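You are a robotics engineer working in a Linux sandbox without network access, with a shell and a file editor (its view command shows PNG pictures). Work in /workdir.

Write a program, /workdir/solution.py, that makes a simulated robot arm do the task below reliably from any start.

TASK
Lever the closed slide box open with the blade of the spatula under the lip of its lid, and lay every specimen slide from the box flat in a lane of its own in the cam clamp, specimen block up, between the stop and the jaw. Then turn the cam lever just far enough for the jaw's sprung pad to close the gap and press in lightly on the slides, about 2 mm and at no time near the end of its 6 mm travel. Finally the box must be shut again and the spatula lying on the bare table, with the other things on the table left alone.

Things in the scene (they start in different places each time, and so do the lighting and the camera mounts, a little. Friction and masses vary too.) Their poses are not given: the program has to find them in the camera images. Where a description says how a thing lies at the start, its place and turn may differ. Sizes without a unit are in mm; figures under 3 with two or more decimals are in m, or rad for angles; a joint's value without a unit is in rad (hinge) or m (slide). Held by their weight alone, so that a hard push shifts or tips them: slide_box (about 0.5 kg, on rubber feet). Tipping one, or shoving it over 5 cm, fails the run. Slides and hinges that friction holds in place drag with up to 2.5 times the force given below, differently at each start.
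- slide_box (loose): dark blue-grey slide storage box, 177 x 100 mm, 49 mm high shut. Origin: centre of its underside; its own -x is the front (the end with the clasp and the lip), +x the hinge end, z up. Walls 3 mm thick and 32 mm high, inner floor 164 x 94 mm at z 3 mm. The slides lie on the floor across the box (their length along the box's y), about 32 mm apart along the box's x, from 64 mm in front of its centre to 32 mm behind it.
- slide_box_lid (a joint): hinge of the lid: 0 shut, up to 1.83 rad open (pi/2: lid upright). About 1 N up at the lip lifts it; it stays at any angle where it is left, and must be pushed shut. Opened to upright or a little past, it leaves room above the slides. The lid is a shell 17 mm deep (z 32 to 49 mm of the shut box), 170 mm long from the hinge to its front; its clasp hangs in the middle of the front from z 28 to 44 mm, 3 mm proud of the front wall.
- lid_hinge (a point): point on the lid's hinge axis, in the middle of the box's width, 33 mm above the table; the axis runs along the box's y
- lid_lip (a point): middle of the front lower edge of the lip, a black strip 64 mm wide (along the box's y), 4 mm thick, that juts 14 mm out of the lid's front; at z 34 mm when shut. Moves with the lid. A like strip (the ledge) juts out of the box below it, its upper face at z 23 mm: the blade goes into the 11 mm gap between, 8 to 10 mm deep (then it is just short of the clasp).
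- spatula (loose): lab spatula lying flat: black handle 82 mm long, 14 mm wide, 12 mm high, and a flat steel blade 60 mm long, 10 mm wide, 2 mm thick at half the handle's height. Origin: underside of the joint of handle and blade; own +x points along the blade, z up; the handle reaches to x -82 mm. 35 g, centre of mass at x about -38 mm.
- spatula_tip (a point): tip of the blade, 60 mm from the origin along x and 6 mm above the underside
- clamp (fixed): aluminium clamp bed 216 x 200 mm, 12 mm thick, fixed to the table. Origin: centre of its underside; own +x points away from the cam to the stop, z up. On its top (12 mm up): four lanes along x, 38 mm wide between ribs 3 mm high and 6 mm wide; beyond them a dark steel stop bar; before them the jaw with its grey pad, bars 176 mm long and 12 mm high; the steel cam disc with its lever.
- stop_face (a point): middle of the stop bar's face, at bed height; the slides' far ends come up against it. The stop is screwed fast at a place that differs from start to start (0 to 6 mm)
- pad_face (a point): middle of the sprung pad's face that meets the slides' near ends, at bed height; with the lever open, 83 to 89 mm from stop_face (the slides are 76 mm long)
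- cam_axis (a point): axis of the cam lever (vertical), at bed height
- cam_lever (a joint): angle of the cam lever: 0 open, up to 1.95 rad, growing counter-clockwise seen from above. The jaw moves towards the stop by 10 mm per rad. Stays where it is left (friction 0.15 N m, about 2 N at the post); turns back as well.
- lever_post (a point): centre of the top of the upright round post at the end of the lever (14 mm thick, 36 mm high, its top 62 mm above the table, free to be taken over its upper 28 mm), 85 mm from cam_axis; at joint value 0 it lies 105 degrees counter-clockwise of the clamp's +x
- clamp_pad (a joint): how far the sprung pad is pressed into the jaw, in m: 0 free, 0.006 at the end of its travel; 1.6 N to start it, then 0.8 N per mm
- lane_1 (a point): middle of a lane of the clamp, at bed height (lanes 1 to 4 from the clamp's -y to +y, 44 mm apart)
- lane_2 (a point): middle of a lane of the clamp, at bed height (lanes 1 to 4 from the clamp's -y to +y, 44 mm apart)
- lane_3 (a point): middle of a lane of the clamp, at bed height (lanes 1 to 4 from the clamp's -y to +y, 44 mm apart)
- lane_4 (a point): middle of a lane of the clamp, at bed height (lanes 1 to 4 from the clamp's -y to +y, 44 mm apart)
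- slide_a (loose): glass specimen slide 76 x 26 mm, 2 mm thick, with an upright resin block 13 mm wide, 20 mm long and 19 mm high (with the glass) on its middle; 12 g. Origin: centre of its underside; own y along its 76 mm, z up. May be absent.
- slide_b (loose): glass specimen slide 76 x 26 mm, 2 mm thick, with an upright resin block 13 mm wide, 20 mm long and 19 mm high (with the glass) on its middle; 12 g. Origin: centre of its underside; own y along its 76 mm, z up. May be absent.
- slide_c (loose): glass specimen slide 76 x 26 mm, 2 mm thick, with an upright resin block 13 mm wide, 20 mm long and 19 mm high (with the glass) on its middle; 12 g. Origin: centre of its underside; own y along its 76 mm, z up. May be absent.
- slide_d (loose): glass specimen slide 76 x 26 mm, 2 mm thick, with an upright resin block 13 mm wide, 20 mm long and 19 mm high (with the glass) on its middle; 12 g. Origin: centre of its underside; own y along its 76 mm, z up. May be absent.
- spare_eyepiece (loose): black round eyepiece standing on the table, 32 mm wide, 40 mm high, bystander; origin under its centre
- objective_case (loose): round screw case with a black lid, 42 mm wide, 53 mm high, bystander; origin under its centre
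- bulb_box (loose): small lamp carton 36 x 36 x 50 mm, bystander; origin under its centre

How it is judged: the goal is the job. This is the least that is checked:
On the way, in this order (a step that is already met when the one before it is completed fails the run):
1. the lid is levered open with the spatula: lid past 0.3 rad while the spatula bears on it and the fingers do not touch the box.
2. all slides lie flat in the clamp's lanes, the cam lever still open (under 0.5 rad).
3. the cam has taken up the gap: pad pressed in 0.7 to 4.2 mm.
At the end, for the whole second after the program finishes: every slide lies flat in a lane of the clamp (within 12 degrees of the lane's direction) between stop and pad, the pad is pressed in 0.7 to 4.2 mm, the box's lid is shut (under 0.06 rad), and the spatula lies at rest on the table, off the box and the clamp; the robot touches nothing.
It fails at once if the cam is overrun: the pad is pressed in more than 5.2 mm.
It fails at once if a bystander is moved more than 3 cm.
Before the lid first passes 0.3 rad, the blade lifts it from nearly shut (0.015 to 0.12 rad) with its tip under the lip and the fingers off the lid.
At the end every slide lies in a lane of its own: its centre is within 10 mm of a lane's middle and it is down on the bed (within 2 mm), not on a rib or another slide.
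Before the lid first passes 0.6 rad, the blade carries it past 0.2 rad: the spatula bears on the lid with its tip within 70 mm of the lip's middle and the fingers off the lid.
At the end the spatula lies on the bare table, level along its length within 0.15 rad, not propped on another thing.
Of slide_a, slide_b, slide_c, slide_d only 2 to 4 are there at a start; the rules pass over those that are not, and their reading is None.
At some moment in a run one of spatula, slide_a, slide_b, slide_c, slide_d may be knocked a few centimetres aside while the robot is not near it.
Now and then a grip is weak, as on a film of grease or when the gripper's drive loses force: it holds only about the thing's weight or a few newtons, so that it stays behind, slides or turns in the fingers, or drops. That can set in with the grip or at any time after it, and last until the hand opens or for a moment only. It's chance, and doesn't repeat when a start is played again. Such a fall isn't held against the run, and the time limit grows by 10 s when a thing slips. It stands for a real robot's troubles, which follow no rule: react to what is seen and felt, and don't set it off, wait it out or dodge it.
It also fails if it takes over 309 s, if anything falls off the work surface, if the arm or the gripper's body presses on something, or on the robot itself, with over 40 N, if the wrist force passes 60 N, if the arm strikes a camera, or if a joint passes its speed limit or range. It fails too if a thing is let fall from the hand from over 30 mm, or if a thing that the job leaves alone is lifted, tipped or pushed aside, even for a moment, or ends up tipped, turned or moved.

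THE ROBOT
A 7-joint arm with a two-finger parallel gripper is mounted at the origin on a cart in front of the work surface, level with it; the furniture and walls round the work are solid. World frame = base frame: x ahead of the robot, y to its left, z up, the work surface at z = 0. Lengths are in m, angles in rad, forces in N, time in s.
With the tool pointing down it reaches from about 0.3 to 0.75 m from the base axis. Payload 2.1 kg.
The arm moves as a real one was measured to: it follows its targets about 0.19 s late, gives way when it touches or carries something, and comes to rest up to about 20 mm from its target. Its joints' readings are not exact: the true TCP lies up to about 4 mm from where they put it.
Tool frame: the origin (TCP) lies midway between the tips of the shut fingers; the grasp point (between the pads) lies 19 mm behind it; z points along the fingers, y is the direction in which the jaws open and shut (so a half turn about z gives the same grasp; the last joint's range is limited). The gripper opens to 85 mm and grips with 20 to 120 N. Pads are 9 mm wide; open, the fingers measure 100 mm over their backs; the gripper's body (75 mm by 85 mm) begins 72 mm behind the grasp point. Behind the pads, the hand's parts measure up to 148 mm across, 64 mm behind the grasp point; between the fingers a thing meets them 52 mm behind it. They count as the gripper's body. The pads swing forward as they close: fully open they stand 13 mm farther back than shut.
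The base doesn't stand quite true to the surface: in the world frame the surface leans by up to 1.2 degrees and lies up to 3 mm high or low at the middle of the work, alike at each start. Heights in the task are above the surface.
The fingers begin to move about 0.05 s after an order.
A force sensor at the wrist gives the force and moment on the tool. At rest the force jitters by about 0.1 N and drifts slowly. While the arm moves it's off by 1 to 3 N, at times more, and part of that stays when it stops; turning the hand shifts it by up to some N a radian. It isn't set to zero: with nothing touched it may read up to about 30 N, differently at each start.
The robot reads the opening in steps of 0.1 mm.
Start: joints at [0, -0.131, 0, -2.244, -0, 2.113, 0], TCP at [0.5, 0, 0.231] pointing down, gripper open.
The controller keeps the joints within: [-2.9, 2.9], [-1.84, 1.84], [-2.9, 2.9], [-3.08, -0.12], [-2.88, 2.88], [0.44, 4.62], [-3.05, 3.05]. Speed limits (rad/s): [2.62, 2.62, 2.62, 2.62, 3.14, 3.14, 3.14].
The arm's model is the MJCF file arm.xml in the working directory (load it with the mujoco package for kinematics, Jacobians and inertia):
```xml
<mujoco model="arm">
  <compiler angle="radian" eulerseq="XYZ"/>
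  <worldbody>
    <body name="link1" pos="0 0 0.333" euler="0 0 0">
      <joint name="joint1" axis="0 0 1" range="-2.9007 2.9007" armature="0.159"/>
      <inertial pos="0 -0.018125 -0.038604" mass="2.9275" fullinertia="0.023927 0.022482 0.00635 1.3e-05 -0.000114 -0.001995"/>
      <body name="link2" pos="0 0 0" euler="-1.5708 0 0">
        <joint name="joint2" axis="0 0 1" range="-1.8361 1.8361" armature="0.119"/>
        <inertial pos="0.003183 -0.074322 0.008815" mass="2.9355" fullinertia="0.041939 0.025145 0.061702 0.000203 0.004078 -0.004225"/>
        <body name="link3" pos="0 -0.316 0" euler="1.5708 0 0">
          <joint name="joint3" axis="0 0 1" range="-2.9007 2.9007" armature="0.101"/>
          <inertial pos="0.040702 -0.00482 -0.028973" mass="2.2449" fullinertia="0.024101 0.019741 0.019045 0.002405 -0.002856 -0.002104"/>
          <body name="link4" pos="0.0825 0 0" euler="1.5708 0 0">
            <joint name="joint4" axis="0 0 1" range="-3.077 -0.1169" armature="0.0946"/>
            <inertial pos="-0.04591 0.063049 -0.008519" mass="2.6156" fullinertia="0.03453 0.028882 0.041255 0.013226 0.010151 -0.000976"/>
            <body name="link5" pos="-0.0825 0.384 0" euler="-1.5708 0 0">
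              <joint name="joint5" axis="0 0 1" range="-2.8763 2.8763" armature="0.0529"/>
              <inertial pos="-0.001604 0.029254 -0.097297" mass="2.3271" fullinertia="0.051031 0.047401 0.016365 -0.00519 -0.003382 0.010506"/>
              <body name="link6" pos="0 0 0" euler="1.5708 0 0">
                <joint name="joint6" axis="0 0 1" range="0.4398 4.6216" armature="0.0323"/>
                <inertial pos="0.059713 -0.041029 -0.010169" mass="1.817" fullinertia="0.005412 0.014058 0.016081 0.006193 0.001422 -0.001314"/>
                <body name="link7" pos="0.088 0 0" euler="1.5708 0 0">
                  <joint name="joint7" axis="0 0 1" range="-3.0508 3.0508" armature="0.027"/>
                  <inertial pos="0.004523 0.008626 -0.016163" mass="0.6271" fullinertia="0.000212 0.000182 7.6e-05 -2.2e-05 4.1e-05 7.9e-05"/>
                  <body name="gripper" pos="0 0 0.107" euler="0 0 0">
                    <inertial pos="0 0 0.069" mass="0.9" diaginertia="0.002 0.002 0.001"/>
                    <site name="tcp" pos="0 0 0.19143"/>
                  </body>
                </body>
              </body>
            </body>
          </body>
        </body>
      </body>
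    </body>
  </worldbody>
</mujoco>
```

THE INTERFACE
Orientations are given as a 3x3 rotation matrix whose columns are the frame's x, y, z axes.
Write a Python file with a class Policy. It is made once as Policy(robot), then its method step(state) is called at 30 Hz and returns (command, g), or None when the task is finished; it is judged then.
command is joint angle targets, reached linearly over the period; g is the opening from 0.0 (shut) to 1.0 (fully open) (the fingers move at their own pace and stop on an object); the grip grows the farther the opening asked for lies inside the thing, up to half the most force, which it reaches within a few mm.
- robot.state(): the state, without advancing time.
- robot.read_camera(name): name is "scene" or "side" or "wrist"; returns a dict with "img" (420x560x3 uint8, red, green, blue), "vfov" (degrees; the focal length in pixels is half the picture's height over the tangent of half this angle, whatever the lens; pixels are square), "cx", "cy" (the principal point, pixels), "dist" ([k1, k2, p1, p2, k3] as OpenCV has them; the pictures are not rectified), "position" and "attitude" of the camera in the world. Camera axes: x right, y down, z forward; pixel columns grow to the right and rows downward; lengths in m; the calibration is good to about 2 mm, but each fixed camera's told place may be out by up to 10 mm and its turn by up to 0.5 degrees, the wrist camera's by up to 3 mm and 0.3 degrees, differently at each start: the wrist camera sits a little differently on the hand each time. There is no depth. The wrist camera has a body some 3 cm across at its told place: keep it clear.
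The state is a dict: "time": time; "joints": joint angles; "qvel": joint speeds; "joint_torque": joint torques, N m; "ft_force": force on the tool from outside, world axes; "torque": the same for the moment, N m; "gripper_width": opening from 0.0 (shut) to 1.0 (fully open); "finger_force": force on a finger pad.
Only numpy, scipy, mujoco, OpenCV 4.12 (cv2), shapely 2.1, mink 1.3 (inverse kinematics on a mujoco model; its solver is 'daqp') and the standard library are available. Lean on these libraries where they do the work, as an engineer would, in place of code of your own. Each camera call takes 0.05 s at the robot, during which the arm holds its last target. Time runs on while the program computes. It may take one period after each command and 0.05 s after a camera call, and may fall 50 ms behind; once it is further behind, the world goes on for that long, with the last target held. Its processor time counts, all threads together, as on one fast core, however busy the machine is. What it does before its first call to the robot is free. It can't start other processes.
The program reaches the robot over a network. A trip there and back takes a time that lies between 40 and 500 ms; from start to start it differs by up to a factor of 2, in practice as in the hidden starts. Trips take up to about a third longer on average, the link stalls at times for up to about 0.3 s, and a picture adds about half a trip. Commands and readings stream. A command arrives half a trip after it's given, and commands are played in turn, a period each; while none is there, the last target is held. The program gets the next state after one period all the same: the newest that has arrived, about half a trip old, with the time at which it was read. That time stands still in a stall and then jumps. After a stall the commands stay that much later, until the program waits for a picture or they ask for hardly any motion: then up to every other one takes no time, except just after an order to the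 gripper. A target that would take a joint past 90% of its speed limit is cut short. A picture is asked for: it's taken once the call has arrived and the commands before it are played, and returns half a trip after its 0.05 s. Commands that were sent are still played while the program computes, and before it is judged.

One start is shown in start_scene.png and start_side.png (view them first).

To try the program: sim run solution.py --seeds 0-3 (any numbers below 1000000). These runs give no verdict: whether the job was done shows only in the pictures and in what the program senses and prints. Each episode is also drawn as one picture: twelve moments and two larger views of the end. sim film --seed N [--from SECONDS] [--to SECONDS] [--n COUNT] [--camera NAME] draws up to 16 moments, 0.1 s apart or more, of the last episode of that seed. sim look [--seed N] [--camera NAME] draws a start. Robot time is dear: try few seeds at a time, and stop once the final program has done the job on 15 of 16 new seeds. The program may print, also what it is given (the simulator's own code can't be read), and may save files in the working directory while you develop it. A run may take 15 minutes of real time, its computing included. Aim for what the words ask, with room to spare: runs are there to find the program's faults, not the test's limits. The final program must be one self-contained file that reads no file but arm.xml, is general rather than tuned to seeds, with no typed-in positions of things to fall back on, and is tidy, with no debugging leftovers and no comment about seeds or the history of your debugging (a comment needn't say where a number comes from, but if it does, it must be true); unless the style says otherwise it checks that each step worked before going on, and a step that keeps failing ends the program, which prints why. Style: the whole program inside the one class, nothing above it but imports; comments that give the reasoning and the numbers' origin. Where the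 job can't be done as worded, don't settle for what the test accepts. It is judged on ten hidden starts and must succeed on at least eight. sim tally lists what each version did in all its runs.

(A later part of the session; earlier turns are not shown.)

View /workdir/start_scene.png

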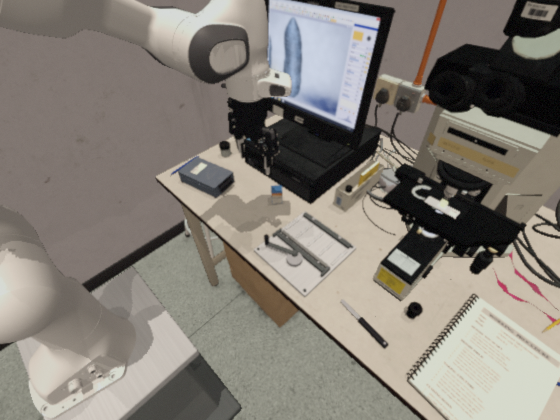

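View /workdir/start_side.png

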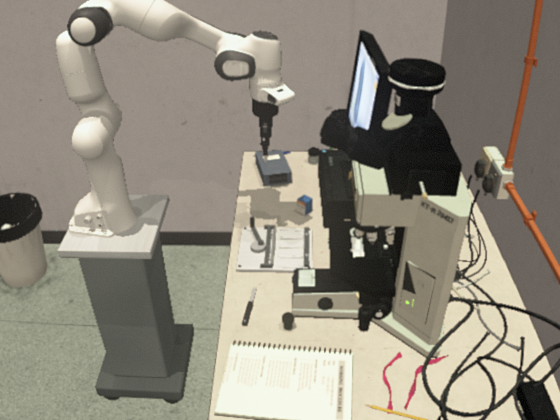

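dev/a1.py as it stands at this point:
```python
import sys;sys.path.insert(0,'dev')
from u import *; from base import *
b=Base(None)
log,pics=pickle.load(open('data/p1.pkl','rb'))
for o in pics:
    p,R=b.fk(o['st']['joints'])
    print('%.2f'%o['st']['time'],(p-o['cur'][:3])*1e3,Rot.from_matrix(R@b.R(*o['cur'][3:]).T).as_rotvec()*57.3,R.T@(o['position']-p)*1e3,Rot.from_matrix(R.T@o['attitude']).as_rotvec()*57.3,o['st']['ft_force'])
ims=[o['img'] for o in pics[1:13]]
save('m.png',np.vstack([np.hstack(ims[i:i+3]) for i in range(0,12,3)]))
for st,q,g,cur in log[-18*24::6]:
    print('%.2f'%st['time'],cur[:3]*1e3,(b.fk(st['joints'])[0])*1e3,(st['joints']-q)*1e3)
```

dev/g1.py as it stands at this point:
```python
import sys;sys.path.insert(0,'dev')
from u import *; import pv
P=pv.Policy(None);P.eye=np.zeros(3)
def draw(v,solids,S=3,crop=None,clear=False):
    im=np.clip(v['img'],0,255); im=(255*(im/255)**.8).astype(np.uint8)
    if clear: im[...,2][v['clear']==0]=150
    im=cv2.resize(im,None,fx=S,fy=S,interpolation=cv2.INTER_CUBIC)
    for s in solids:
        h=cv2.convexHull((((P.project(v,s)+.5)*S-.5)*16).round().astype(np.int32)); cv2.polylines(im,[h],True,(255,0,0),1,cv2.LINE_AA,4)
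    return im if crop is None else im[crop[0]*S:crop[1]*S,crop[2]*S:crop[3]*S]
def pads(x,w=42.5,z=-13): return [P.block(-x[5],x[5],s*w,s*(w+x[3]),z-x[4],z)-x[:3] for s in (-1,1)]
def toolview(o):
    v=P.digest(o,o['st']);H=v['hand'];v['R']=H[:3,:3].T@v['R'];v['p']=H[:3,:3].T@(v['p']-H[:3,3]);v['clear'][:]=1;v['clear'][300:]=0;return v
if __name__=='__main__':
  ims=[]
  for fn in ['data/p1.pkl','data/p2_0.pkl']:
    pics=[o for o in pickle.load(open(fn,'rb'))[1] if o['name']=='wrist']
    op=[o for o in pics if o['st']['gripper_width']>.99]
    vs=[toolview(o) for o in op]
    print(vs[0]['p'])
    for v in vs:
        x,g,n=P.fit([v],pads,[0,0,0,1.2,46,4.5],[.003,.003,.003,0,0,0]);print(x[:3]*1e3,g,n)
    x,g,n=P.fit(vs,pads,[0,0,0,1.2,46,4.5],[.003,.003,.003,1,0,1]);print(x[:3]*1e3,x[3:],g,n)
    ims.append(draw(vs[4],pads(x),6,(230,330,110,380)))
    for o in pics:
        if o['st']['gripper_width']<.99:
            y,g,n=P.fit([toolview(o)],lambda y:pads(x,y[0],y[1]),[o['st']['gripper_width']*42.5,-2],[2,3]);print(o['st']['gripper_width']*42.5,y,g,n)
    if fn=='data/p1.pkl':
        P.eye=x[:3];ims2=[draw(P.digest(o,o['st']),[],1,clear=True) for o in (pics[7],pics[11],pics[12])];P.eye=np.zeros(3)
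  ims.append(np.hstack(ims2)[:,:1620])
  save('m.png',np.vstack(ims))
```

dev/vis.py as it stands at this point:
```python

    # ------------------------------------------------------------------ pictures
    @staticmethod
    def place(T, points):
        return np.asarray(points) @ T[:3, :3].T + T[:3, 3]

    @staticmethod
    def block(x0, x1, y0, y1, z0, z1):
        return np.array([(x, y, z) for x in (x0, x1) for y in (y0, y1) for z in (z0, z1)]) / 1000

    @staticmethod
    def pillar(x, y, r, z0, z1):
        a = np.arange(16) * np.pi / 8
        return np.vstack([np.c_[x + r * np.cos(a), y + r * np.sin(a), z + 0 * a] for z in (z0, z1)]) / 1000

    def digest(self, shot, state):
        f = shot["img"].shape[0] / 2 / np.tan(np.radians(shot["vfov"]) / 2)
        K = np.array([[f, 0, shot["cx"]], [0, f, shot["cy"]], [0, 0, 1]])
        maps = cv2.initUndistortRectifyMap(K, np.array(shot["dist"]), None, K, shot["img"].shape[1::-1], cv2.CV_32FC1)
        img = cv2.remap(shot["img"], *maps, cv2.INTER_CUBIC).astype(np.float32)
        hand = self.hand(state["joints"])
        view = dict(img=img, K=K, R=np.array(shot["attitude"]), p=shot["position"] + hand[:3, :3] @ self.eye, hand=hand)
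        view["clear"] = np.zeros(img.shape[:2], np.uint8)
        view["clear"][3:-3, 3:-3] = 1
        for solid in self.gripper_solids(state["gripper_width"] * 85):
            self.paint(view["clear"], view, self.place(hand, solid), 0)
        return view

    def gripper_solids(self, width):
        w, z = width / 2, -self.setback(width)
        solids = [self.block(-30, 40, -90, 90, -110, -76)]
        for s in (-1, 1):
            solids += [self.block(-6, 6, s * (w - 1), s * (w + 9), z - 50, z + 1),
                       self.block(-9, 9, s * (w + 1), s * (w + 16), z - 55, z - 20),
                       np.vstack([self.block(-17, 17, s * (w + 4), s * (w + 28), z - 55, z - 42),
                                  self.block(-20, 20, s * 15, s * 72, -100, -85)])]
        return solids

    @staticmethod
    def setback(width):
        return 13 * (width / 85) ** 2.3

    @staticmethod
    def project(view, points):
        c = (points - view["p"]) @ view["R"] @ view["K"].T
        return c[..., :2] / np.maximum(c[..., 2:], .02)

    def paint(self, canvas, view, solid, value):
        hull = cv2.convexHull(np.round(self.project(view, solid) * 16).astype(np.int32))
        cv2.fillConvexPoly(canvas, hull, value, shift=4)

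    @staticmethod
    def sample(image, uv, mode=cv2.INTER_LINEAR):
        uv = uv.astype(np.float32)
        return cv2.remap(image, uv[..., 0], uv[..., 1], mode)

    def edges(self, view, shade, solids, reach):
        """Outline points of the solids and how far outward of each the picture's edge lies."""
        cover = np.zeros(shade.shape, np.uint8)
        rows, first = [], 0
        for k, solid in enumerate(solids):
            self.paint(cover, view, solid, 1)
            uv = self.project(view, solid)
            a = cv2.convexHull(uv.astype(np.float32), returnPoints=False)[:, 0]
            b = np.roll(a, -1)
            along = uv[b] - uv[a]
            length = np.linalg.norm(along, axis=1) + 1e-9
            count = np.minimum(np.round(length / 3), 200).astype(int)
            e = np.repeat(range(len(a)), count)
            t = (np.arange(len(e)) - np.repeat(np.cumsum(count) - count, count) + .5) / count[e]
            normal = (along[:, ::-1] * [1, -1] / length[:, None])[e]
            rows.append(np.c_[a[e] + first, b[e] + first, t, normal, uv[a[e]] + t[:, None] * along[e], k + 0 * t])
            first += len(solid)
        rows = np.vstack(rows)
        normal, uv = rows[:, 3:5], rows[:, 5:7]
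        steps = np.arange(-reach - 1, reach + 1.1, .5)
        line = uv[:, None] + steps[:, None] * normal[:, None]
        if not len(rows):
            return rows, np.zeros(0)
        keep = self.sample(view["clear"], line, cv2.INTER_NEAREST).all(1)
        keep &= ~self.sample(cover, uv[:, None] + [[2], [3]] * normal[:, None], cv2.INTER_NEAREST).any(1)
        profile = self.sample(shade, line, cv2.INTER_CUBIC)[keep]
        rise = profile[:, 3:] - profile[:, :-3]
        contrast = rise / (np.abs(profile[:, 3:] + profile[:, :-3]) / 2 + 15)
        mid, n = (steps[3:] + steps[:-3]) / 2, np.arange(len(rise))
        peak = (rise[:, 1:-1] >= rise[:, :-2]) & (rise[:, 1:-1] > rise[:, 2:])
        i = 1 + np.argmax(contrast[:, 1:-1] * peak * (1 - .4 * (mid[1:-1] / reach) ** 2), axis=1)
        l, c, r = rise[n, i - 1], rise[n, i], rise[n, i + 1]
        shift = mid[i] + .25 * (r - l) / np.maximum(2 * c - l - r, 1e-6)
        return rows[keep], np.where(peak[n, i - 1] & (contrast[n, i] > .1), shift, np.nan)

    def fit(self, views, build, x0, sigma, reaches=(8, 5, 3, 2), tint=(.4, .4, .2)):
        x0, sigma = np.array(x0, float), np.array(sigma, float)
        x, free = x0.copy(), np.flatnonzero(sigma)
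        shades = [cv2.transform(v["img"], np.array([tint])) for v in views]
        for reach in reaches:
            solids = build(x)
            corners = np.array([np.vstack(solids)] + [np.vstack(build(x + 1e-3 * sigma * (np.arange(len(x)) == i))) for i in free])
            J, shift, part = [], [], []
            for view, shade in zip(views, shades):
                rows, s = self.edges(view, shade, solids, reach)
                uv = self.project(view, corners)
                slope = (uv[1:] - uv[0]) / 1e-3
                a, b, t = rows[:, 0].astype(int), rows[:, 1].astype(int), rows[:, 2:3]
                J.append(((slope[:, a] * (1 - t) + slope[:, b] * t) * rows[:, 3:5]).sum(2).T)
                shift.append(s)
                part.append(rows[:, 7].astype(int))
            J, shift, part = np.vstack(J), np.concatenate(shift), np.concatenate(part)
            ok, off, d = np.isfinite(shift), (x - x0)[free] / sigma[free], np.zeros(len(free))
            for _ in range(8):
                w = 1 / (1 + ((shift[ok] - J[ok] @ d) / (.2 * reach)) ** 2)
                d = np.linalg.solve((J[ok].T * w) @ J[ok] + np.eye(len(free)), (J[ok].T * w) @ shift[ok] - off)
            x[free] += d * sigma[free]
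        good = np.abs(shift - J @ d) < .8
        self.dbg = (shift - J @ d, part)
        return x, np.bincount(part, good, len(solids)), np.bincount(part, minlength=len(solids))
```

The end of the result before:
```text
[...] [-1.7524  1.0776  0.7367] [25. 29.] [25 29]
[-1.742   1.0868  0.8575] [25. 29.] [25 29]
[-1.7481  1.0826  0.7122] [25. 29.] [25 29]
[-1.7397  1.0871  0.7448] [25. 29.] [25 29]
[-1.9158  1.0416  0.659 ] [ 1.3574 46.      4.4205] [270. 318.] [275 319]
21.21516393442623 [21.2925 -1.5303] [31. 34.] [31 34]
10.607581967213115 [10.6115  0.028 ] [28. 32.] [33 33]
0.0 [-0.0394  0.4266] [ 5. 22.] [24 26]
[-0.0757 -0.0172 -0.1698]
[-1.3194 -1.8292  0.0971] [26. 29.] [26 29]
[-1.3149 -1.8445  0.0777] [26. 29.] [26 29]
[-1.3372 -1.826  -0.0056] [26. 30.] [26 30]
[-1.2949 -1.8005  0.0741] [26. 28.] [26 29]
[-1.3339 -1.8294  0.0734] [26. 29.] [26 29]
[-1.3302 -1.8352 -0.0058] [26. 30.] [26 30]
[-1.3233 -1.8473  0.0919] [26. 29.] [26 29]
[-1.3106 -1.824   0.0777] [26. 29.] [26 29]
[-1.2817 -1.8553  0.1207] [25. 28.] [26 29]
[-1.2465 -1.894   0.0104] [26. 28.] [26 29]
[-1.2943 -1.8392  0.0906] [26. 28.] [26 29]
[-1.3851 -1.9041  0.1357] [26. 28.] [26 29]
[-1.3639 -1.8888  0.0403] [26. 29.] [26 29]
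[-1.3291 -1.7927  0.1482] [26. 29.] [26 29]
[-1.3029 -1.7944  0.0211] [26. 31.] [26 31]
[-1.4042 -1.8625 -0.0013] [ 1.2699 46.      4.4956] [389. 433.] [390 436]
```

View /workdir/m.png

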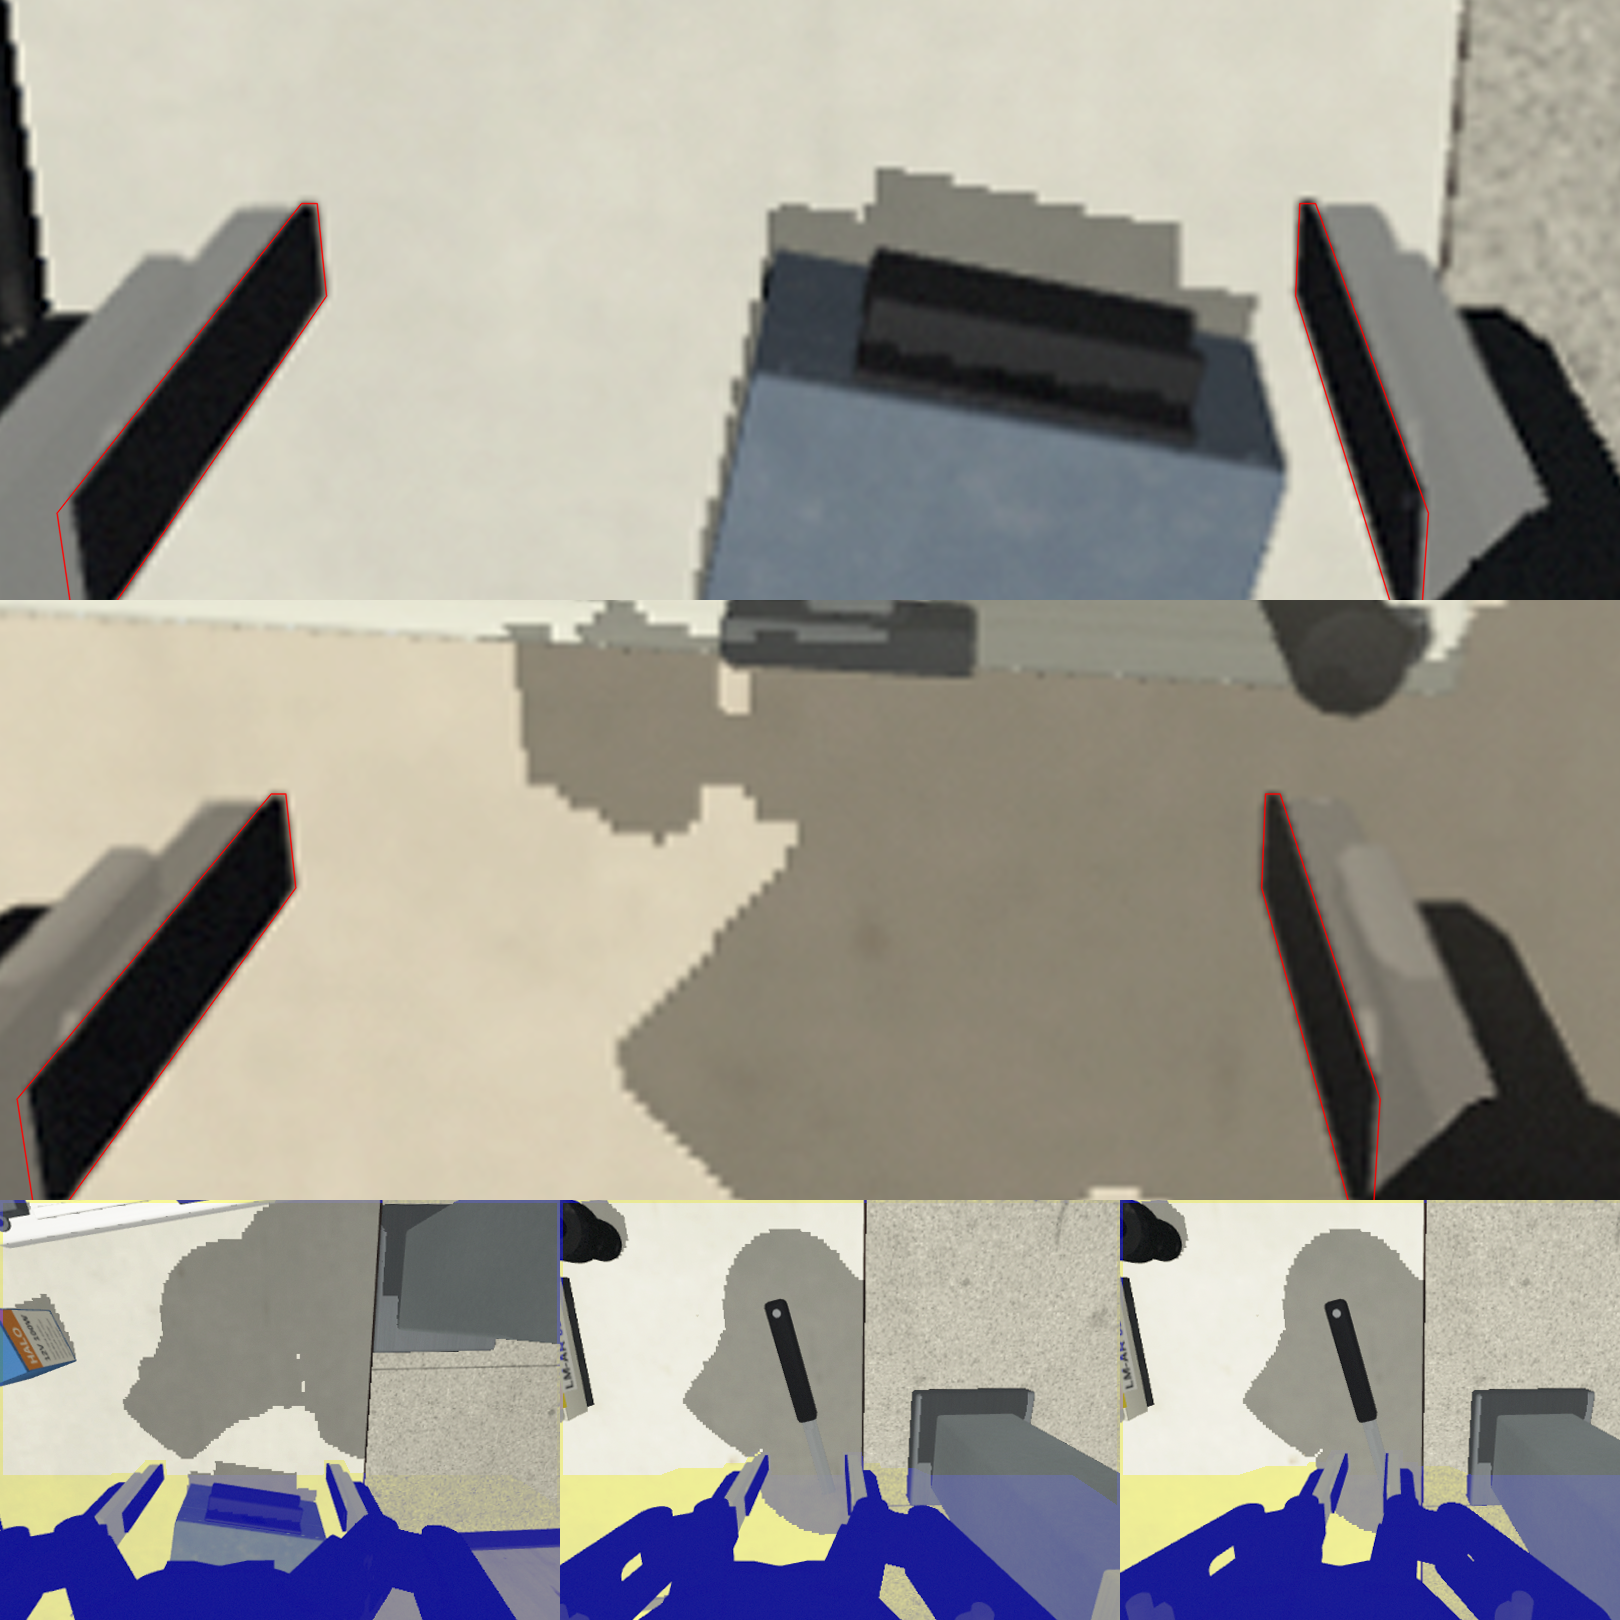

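```bash
cd /workdir; sed -i 's/self.block(-30, 40, -90, 90, -110, -76)/self.block(-14, 40, -90, 90, -100, -76)/; s/\*\* 2.3/** 2.8/' dev/vis.py; cat dev/ctl.py dev/vis.py > dev/pv.py
cat > dev/g2.py <<'E'
from g1 import *
B,C=P.block,P.pillar
def load(fn):
    pics=[o for o in pickle.load(open(fn,'rb'))[1] if o['name']=='wrist']
    P.eye=np.zeros(3)
    x,g,n=P.fit([toolview(o) for o in pics if o['st']['gripper_width']>.99],pads,[0,0,0,1.3,46,4.5],[.003,.003,.003,0,0,0]);P.eye=x[:3]
    return [P.digest(o,o['st']) for o in pics]
names='stopx stopw stopl stoph padx padw padl jawx jaww gx0 gx1 gy0 gy1 gh camx hubr hubh levw levz0 levz1 postr sx sy sr sh ang camy postR'.split()
G0=[83,14,88,24,-3,6,86,-17,12,-40,-6,89,97,28,-44,9,30,5,22,28,7,100,92,4.5,15,105,0,85]
def clamp(x,g):
    g=dict(zip(names,g));globals().update(g)
    T=P.frame(x[:3],*x[3:6]);L=P.frame([camx/1e3,camy/1e3,0],np.radians(ang))
    S=[B(stopx,stopx+stopw,-stopl,stopl,12,stoph),B(padx-padw,padx,-padl,padl,12,24),B(jawx-jaww,jawx,-88,88,12,24),B(gx0,gx1,gy0,gy1,12,gh),B(gx0,gx1,-gy0,-gy1,12,gh)]
    S+=[P.place(L,s) for s in (C(0,0,hubr,levz0,hubh),B(0,85,-levw,levw,levz0,levz1),C(postR,0,postr,26,62))]
    S+=[C(a*sx,b*sy,sr,12,sh) for a in (-1,1) for b in(-1,1)]
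    return [P.place(T,s) for s in S]
if __name__=='__main__':
  ims=[]
  for fn,ids,x0 in [('data/p1.pkl',[0,1,2,3,8],[.53,-.075,0,.17,0,0]),('data/p2_0.pkl',[0,4,5,6,7],[.535,-.10,0,-.06,0,0])]:
    V=load(fn);V=[V[i] for i in ids]
    sg=[.02,.02,.003,.1,.01,.01]
    X=[]
    x=P.fit(V[1:2],lambda x:clamp(x,G0),x0,sg,(20,20,14,10,8,5,3,2))[0]
    X=[P.fit([v],lambda x:clamp(x,G0),x,sg,(8,5,3,2))[0] for v in V]
    G=np.array(G0,float);sG=np.ones(len(G))*3;sG[[names.index(k) for k in ('stopl','sx','sy','postR')]]=0
    for it in range(6):
        # move each view so that the clamp sits at the origin, then fit the shape with all of them
        W=[]
        for v,x in zip(V,X):
            T=np.linalg.inv(P.frame(x[:3],*x[3:6]));W.append(dict(v,R=T[:3,:3]@v['R'],p=P.place(T,v['p'])))
        G,g,n=P.fit(W,lambda g:clamp(np.zeros(6),g),G,sG,(4,3,2) if it<2 else (2,2))
        X=[P.fit([v],lambda x:clamp(x,G),x,sg,(3,2))[0] for v,x in zip(V,X)]
    print(' '.join('%s=%.1f'%a for a in zip(names,G)),g,n)
    for x in X: print(x[:3]*1e3,np.degrees(x[3:]))
    ims.append(np.hstack([draw(V[i],clamp(X[i],G),2,(0,350,30,480)) for i in (2,4)]))
  save('m.png',np.vstack(ims))
E
cd /workdir; PYTHONPATH=dev python dev/g2.py
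```

View /workdir/m.png

```text
Traceback (most recent call last):
  File "/workdir/dev/g2.py", line 1, in <module>
    from g1 import *
  File "/workdir/dev/g1.py", line 2, in <module>
    from u import *; import pv
    ^^^^^^^^^^^^^^^
  File "/workdir/dev/u.py", line 1, in <module>
    import numpy as np, cv2, pickle, mujoco
ModuleNotFoundError: No module named 'cv2'
```

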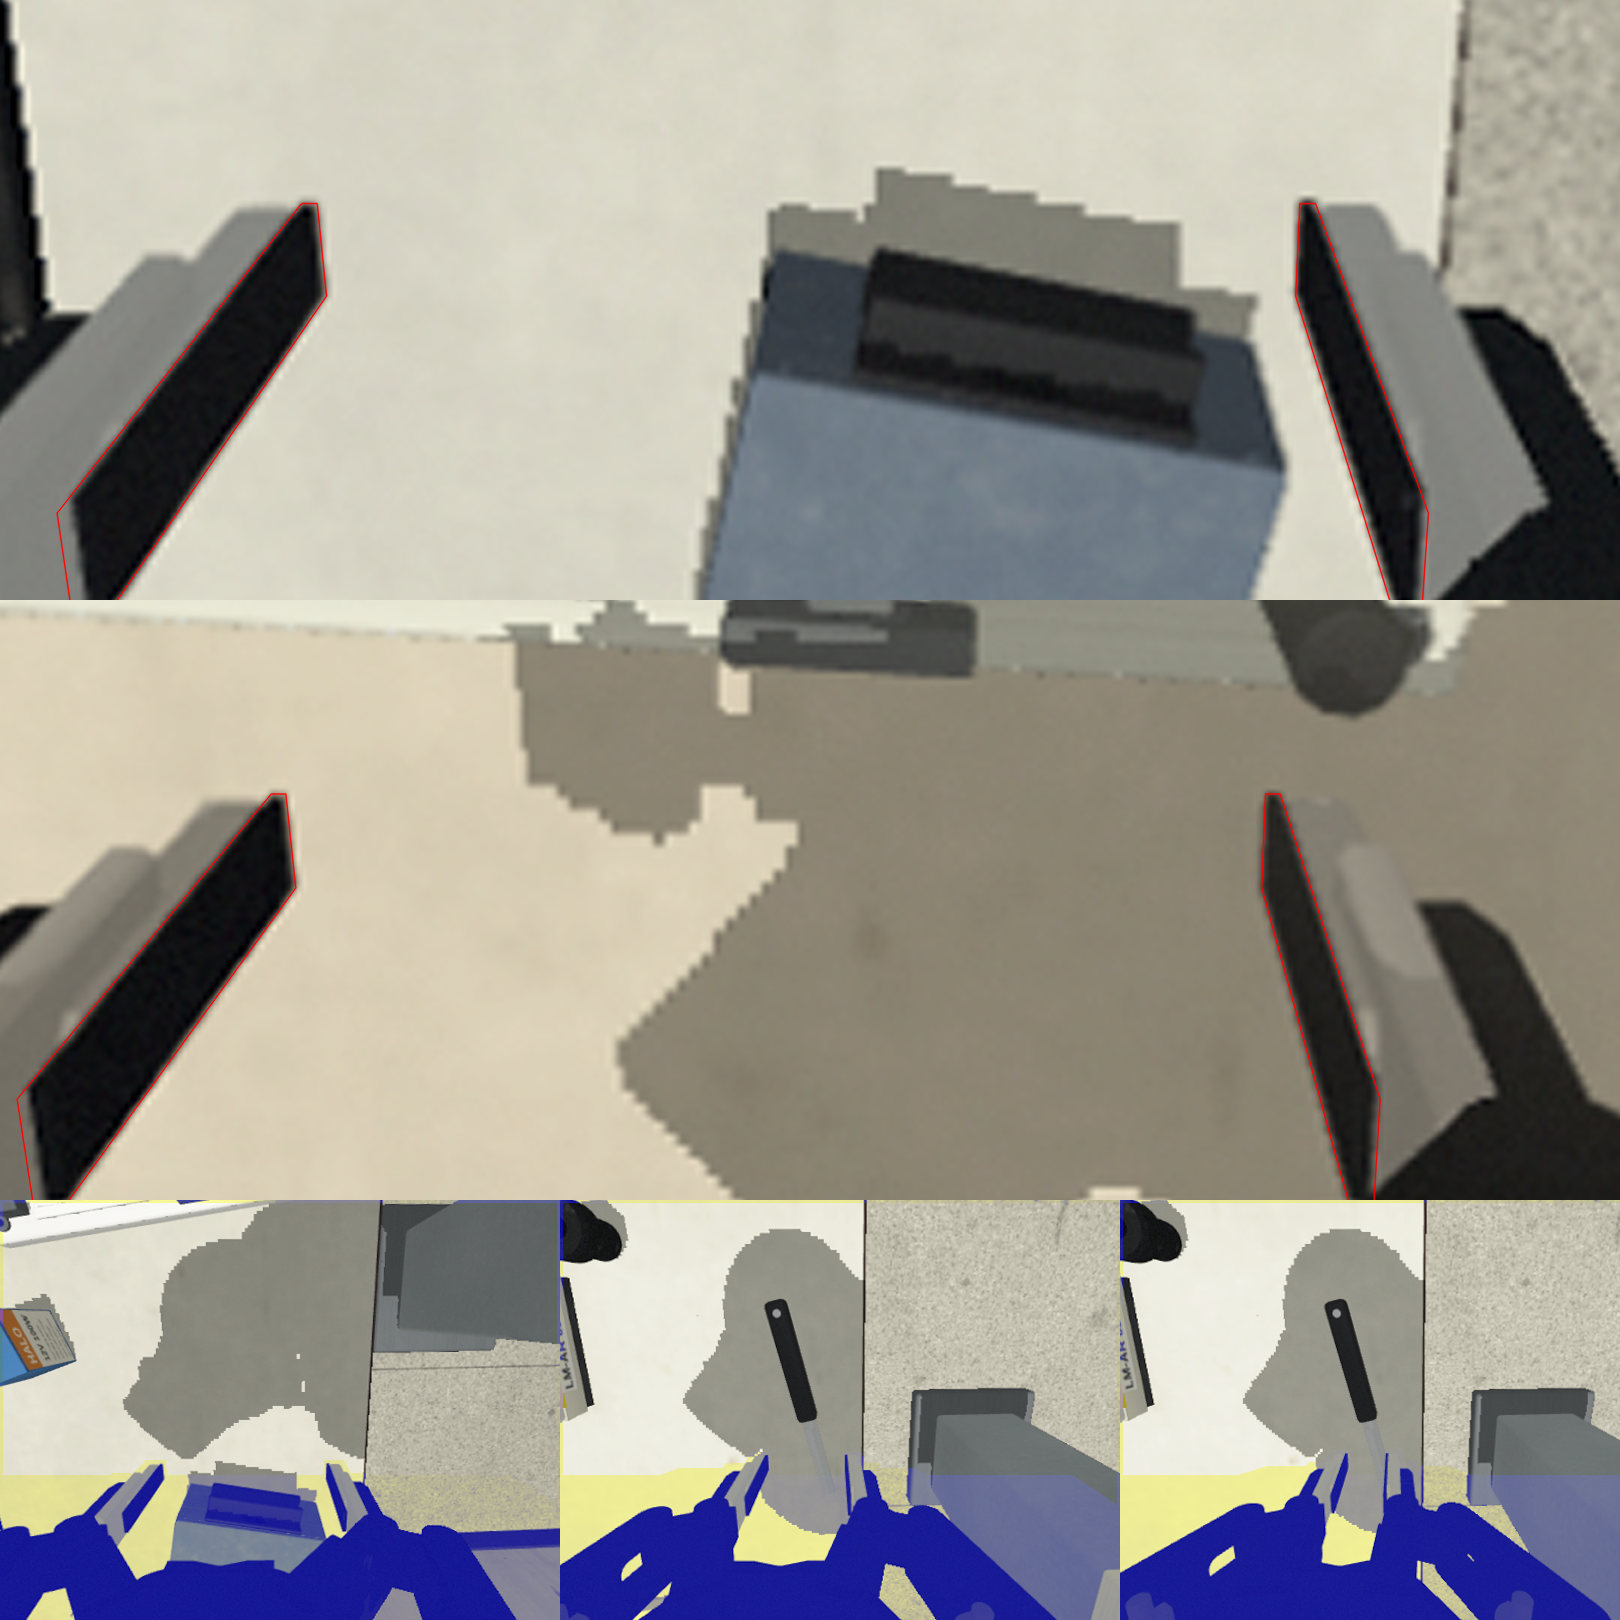

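```bash
cd /workdir; python dev/g2.py
```

View /workdir/m.png

```text
stopx=83.2 stopw=13.5 stopl=88.0 stoph=24.4 padx=-2.7 padw=8.0 padl=87.5 jawx=-17.0 jaww=12.2 gx0=-39.5 gx1=-5.3 gy0=91.4 gy1=98.0 gh=24.5 camx=-43.8 hubr=9.2 hubh=33.3 levw=3.1 levz0=25.4 levz1=28.7 postr=7.3 sx=100.0 sy=92.0 sr=4.4 sh=14.6 ang=104.4 camy=0.1 postR=85.0 [503. 501. 486.  92. 125.  73.  29.  20.  71.  36.  48.   0.] [549 511 498  96 129  82 210  81  73  36  52   0]
[536.1933 -83.5985  -6.866 ] [ 8.1596 -0.2743 -0.9561]
[535.6533 -79.8097  -6.8592] [ 8.2195 -0.6049 -0.5847]
[534.6718 -77.1597  -5.5662] [ 8.2896 -0.5478 -0.7127]
[534.138  -75.8208  -4.1758] [ 8.3481 -0.6253 -0.5603]
[535.8806 -77.0329  -7.2351] [ 8.231  -0.6377 -0.7091]
stopx=83.9 stopw=13.2 stopl=88.0 stoph=23.7 padx=-3.0 padw=8.1 padl=86.7 jawx=-16.9 jaww=12.2 gx0=-39.8 gx1=-6.2 gy0=88.9 gy1=96.9 gh=25.3 camx=-44.0 hubr=9.1 hubh=32.5 levw=2.6 levz0=25.3 levz1=31.1 postr=2.3 sx=100.0 sy=92.0 sr=4.5 sh=14.1 ang=108.8 camy=0.3 postR=85.0 [434. 536. 482.  77.  86. 107.  46.   5.  44.  26.   1.   3.] [459 587 571 126 114 120 328  59  60  75   9  23]
[ 538.7167 -102.8432   -0.9441] [-3.681  -0.9182  0.2265]
[537.4462 -98.9      2.3613] [-3.7219  0.0066 -0.3605]
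[539.6211 -98.5803  -2.2191] [-3.7543 -1.6682 -0.347 ]
[ 537.5105 -100.3481    1.1105] [-3.824  -0.4619  1.0478]
[536.0299 -99.9353   1.9274] [-3.7336  0.8967 -0.3766]
```

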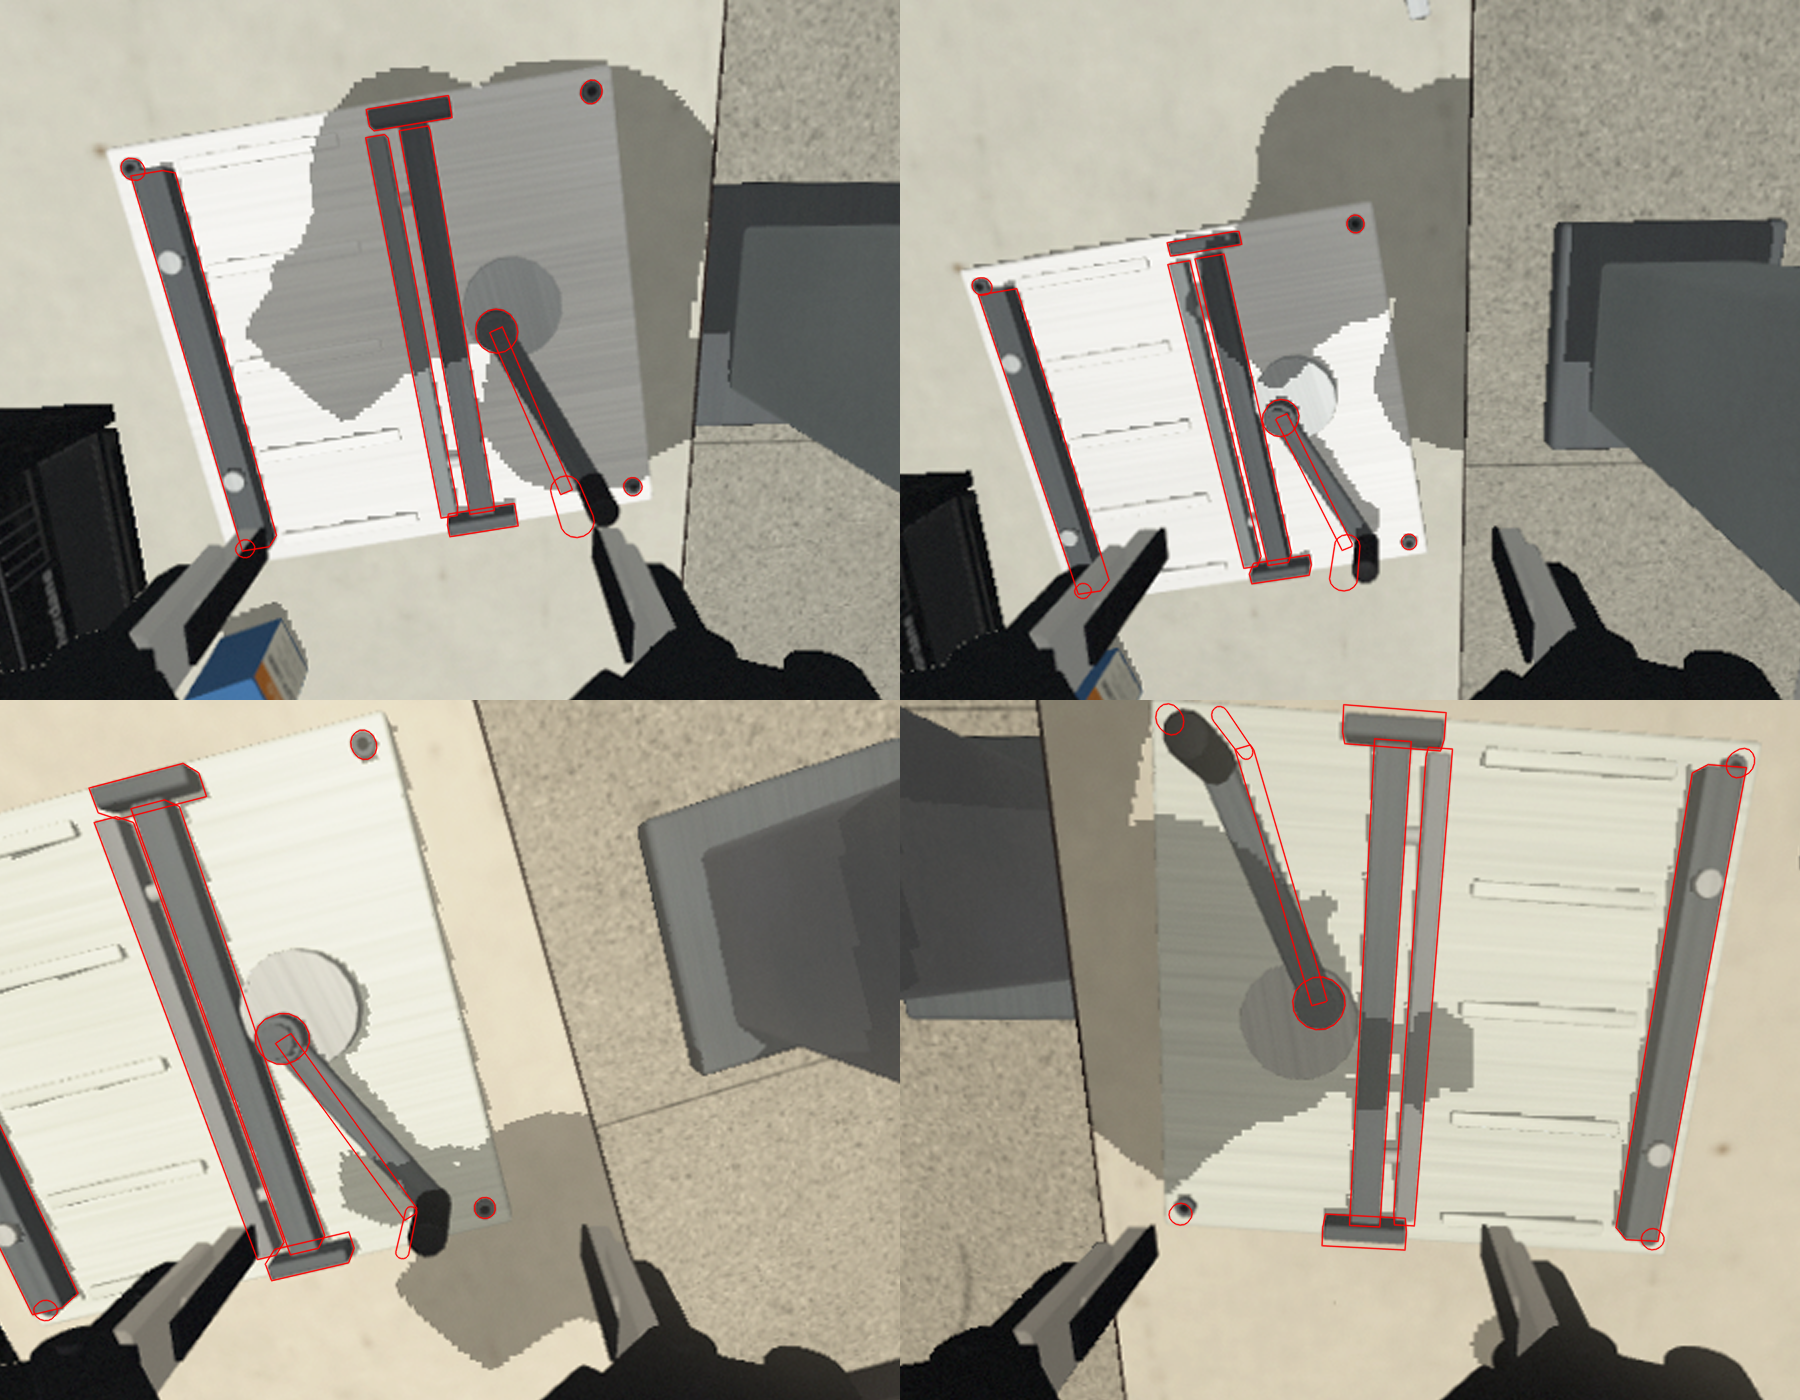

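```bash
cd /workdir; sed -i 's/^G0=.*/G0=[83,14,88,24,-3,8,87,-17,12,-40,-6,90,98,25,-44,9,33,5.5,24,30,7,100,92,4.5,14.5,113,0,85]/' dev/g2.py; sed -i 's/\[.535,-.10,0,-.06,0,0\]/[.537,-.099,0,-.065,0,0]/; s/for it in range(6)/for it in range(12)/; s/(4,3,2) if it<2/(6,4,3,2) if it<4/;s/sg,(3,2))/sg,(6,4,3,2))/' dev/g2.py; sed -i "s/    for x in X: print(x\[:3\]\*1e3,np.degrees(x\[3:\]))/    for x,v in zip(X,V): print(x[:3]*1e3,np.degrees(x[3:]),v['p'],v['hand'][:3,0].round(2))/" dev/g2.py; python dev/g2.py
```

View /workdir/m.png

```text
stopx=83.0 stopw=13.4 stopl=88.0 stoph=24.4 padx=-2.9 padw=8.0 padl=87.5 jawx=-17.1 jaww=12.2 gx0=-39.6 gx1=-5.4 gy0=91.4 gy1=98.0 gh=24.3 camx=-44.0 hubr=9.4 hubh=32.6 levw=6.1 levz0=27.3 levz1=30.6 postr=7.0 sx=100.0 sy=92.0 sr=4.4 sh=14.6 ang=112.4 camy=0.2 postR=85.0 [504. 501. 487.  93. 125.  66. 245.  51.  71.  36.  47.   0.] [548 512 497  97 129  72 249  75  73  36  50   0]
[536.2535 -83.5666  -6.7254] [ 8.1445 -0.2613 -1.0383] [0.4208 0.0161 0.3973] [ 1.    0.   -0.01]
[535.7088 -79.7574  -6.6495] [ 8.1981 -0.52   -0.6632] [ 0.4809 -0.0774  0.3964] [ 0.02  1.   -0.  ]
[534.7585 -77.1495  -5.4684] [ 8.2868 -0.5219 -0.7127] [ 0.4986 -0.1249  0.3143] [0.01 1.   0.  ]
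[534.2483 -75.8261  -4.1285] [ 8.3437 -0.6014 -0.5473] [ 0.516  -0.1265  0.2456] [0.01 1.   0.  ]
[535.75   -77.0554  -6.6646] [ 8.2032 -0.4751 -0.7901] [ 0.4308 -0.1771  0.3599] [0.02 1.   0.  ]
stopx=83.8 stopw=13.2 stopl=88.0 stoph=23.7 padx=-2.9 padw=8.1 padl=86.7 jawx=-16.8 jaww=12.2 gx0=-39.5 gx1=-5.8 gy0=90.6 gy1=97.0 gh=24.0 camx=-43.8 hubr=9.1 hubh=31.9 levw=6.1 levz0=26.1 levz1=28.7 postr=6.9 sx=100.0 sy=92.0 sr=4.5 sh=10.2 ang=116.0 camy=1.9 postR=85.0 [427. 534. 488. 126.  87.  87. 298.  81.  40.  18.   1.   7.] [461 588 579 137 113 104 331 111  60  59   9  20]
[ 537.4676 -102.3023    1.7898] [-3.381  -0.0957  1.3603] [0.4213 0.0191 0.398 ] [ 1.   -0.   -0.01]
[ 537.1772 -100.3294    2.8259] [-3.6565 -0.145  -0.2145] [ 0.5014 -0.0972  0.2697] [-0.  1.  0.]
[539.143  -98.572   -1.4518] [-3.5374 -1.5036  0.1573] [ 0.4093 -0.1078  0.2697] [ 0.3   0.96 -0.  ]
[ 537.158  -101.3912    1.7054] [-3.8384 -0.2637  1.5659] [ 0.5181 -0.0411  0.2718] [ 0.98 -0.   -0.2 ]
[ 535.9252 -101.5       1.894 ] [-3.6963  0.4813 -0.3213] [ 0.5188 -0.0729  0.2698] [-0. -1. -0.]
```

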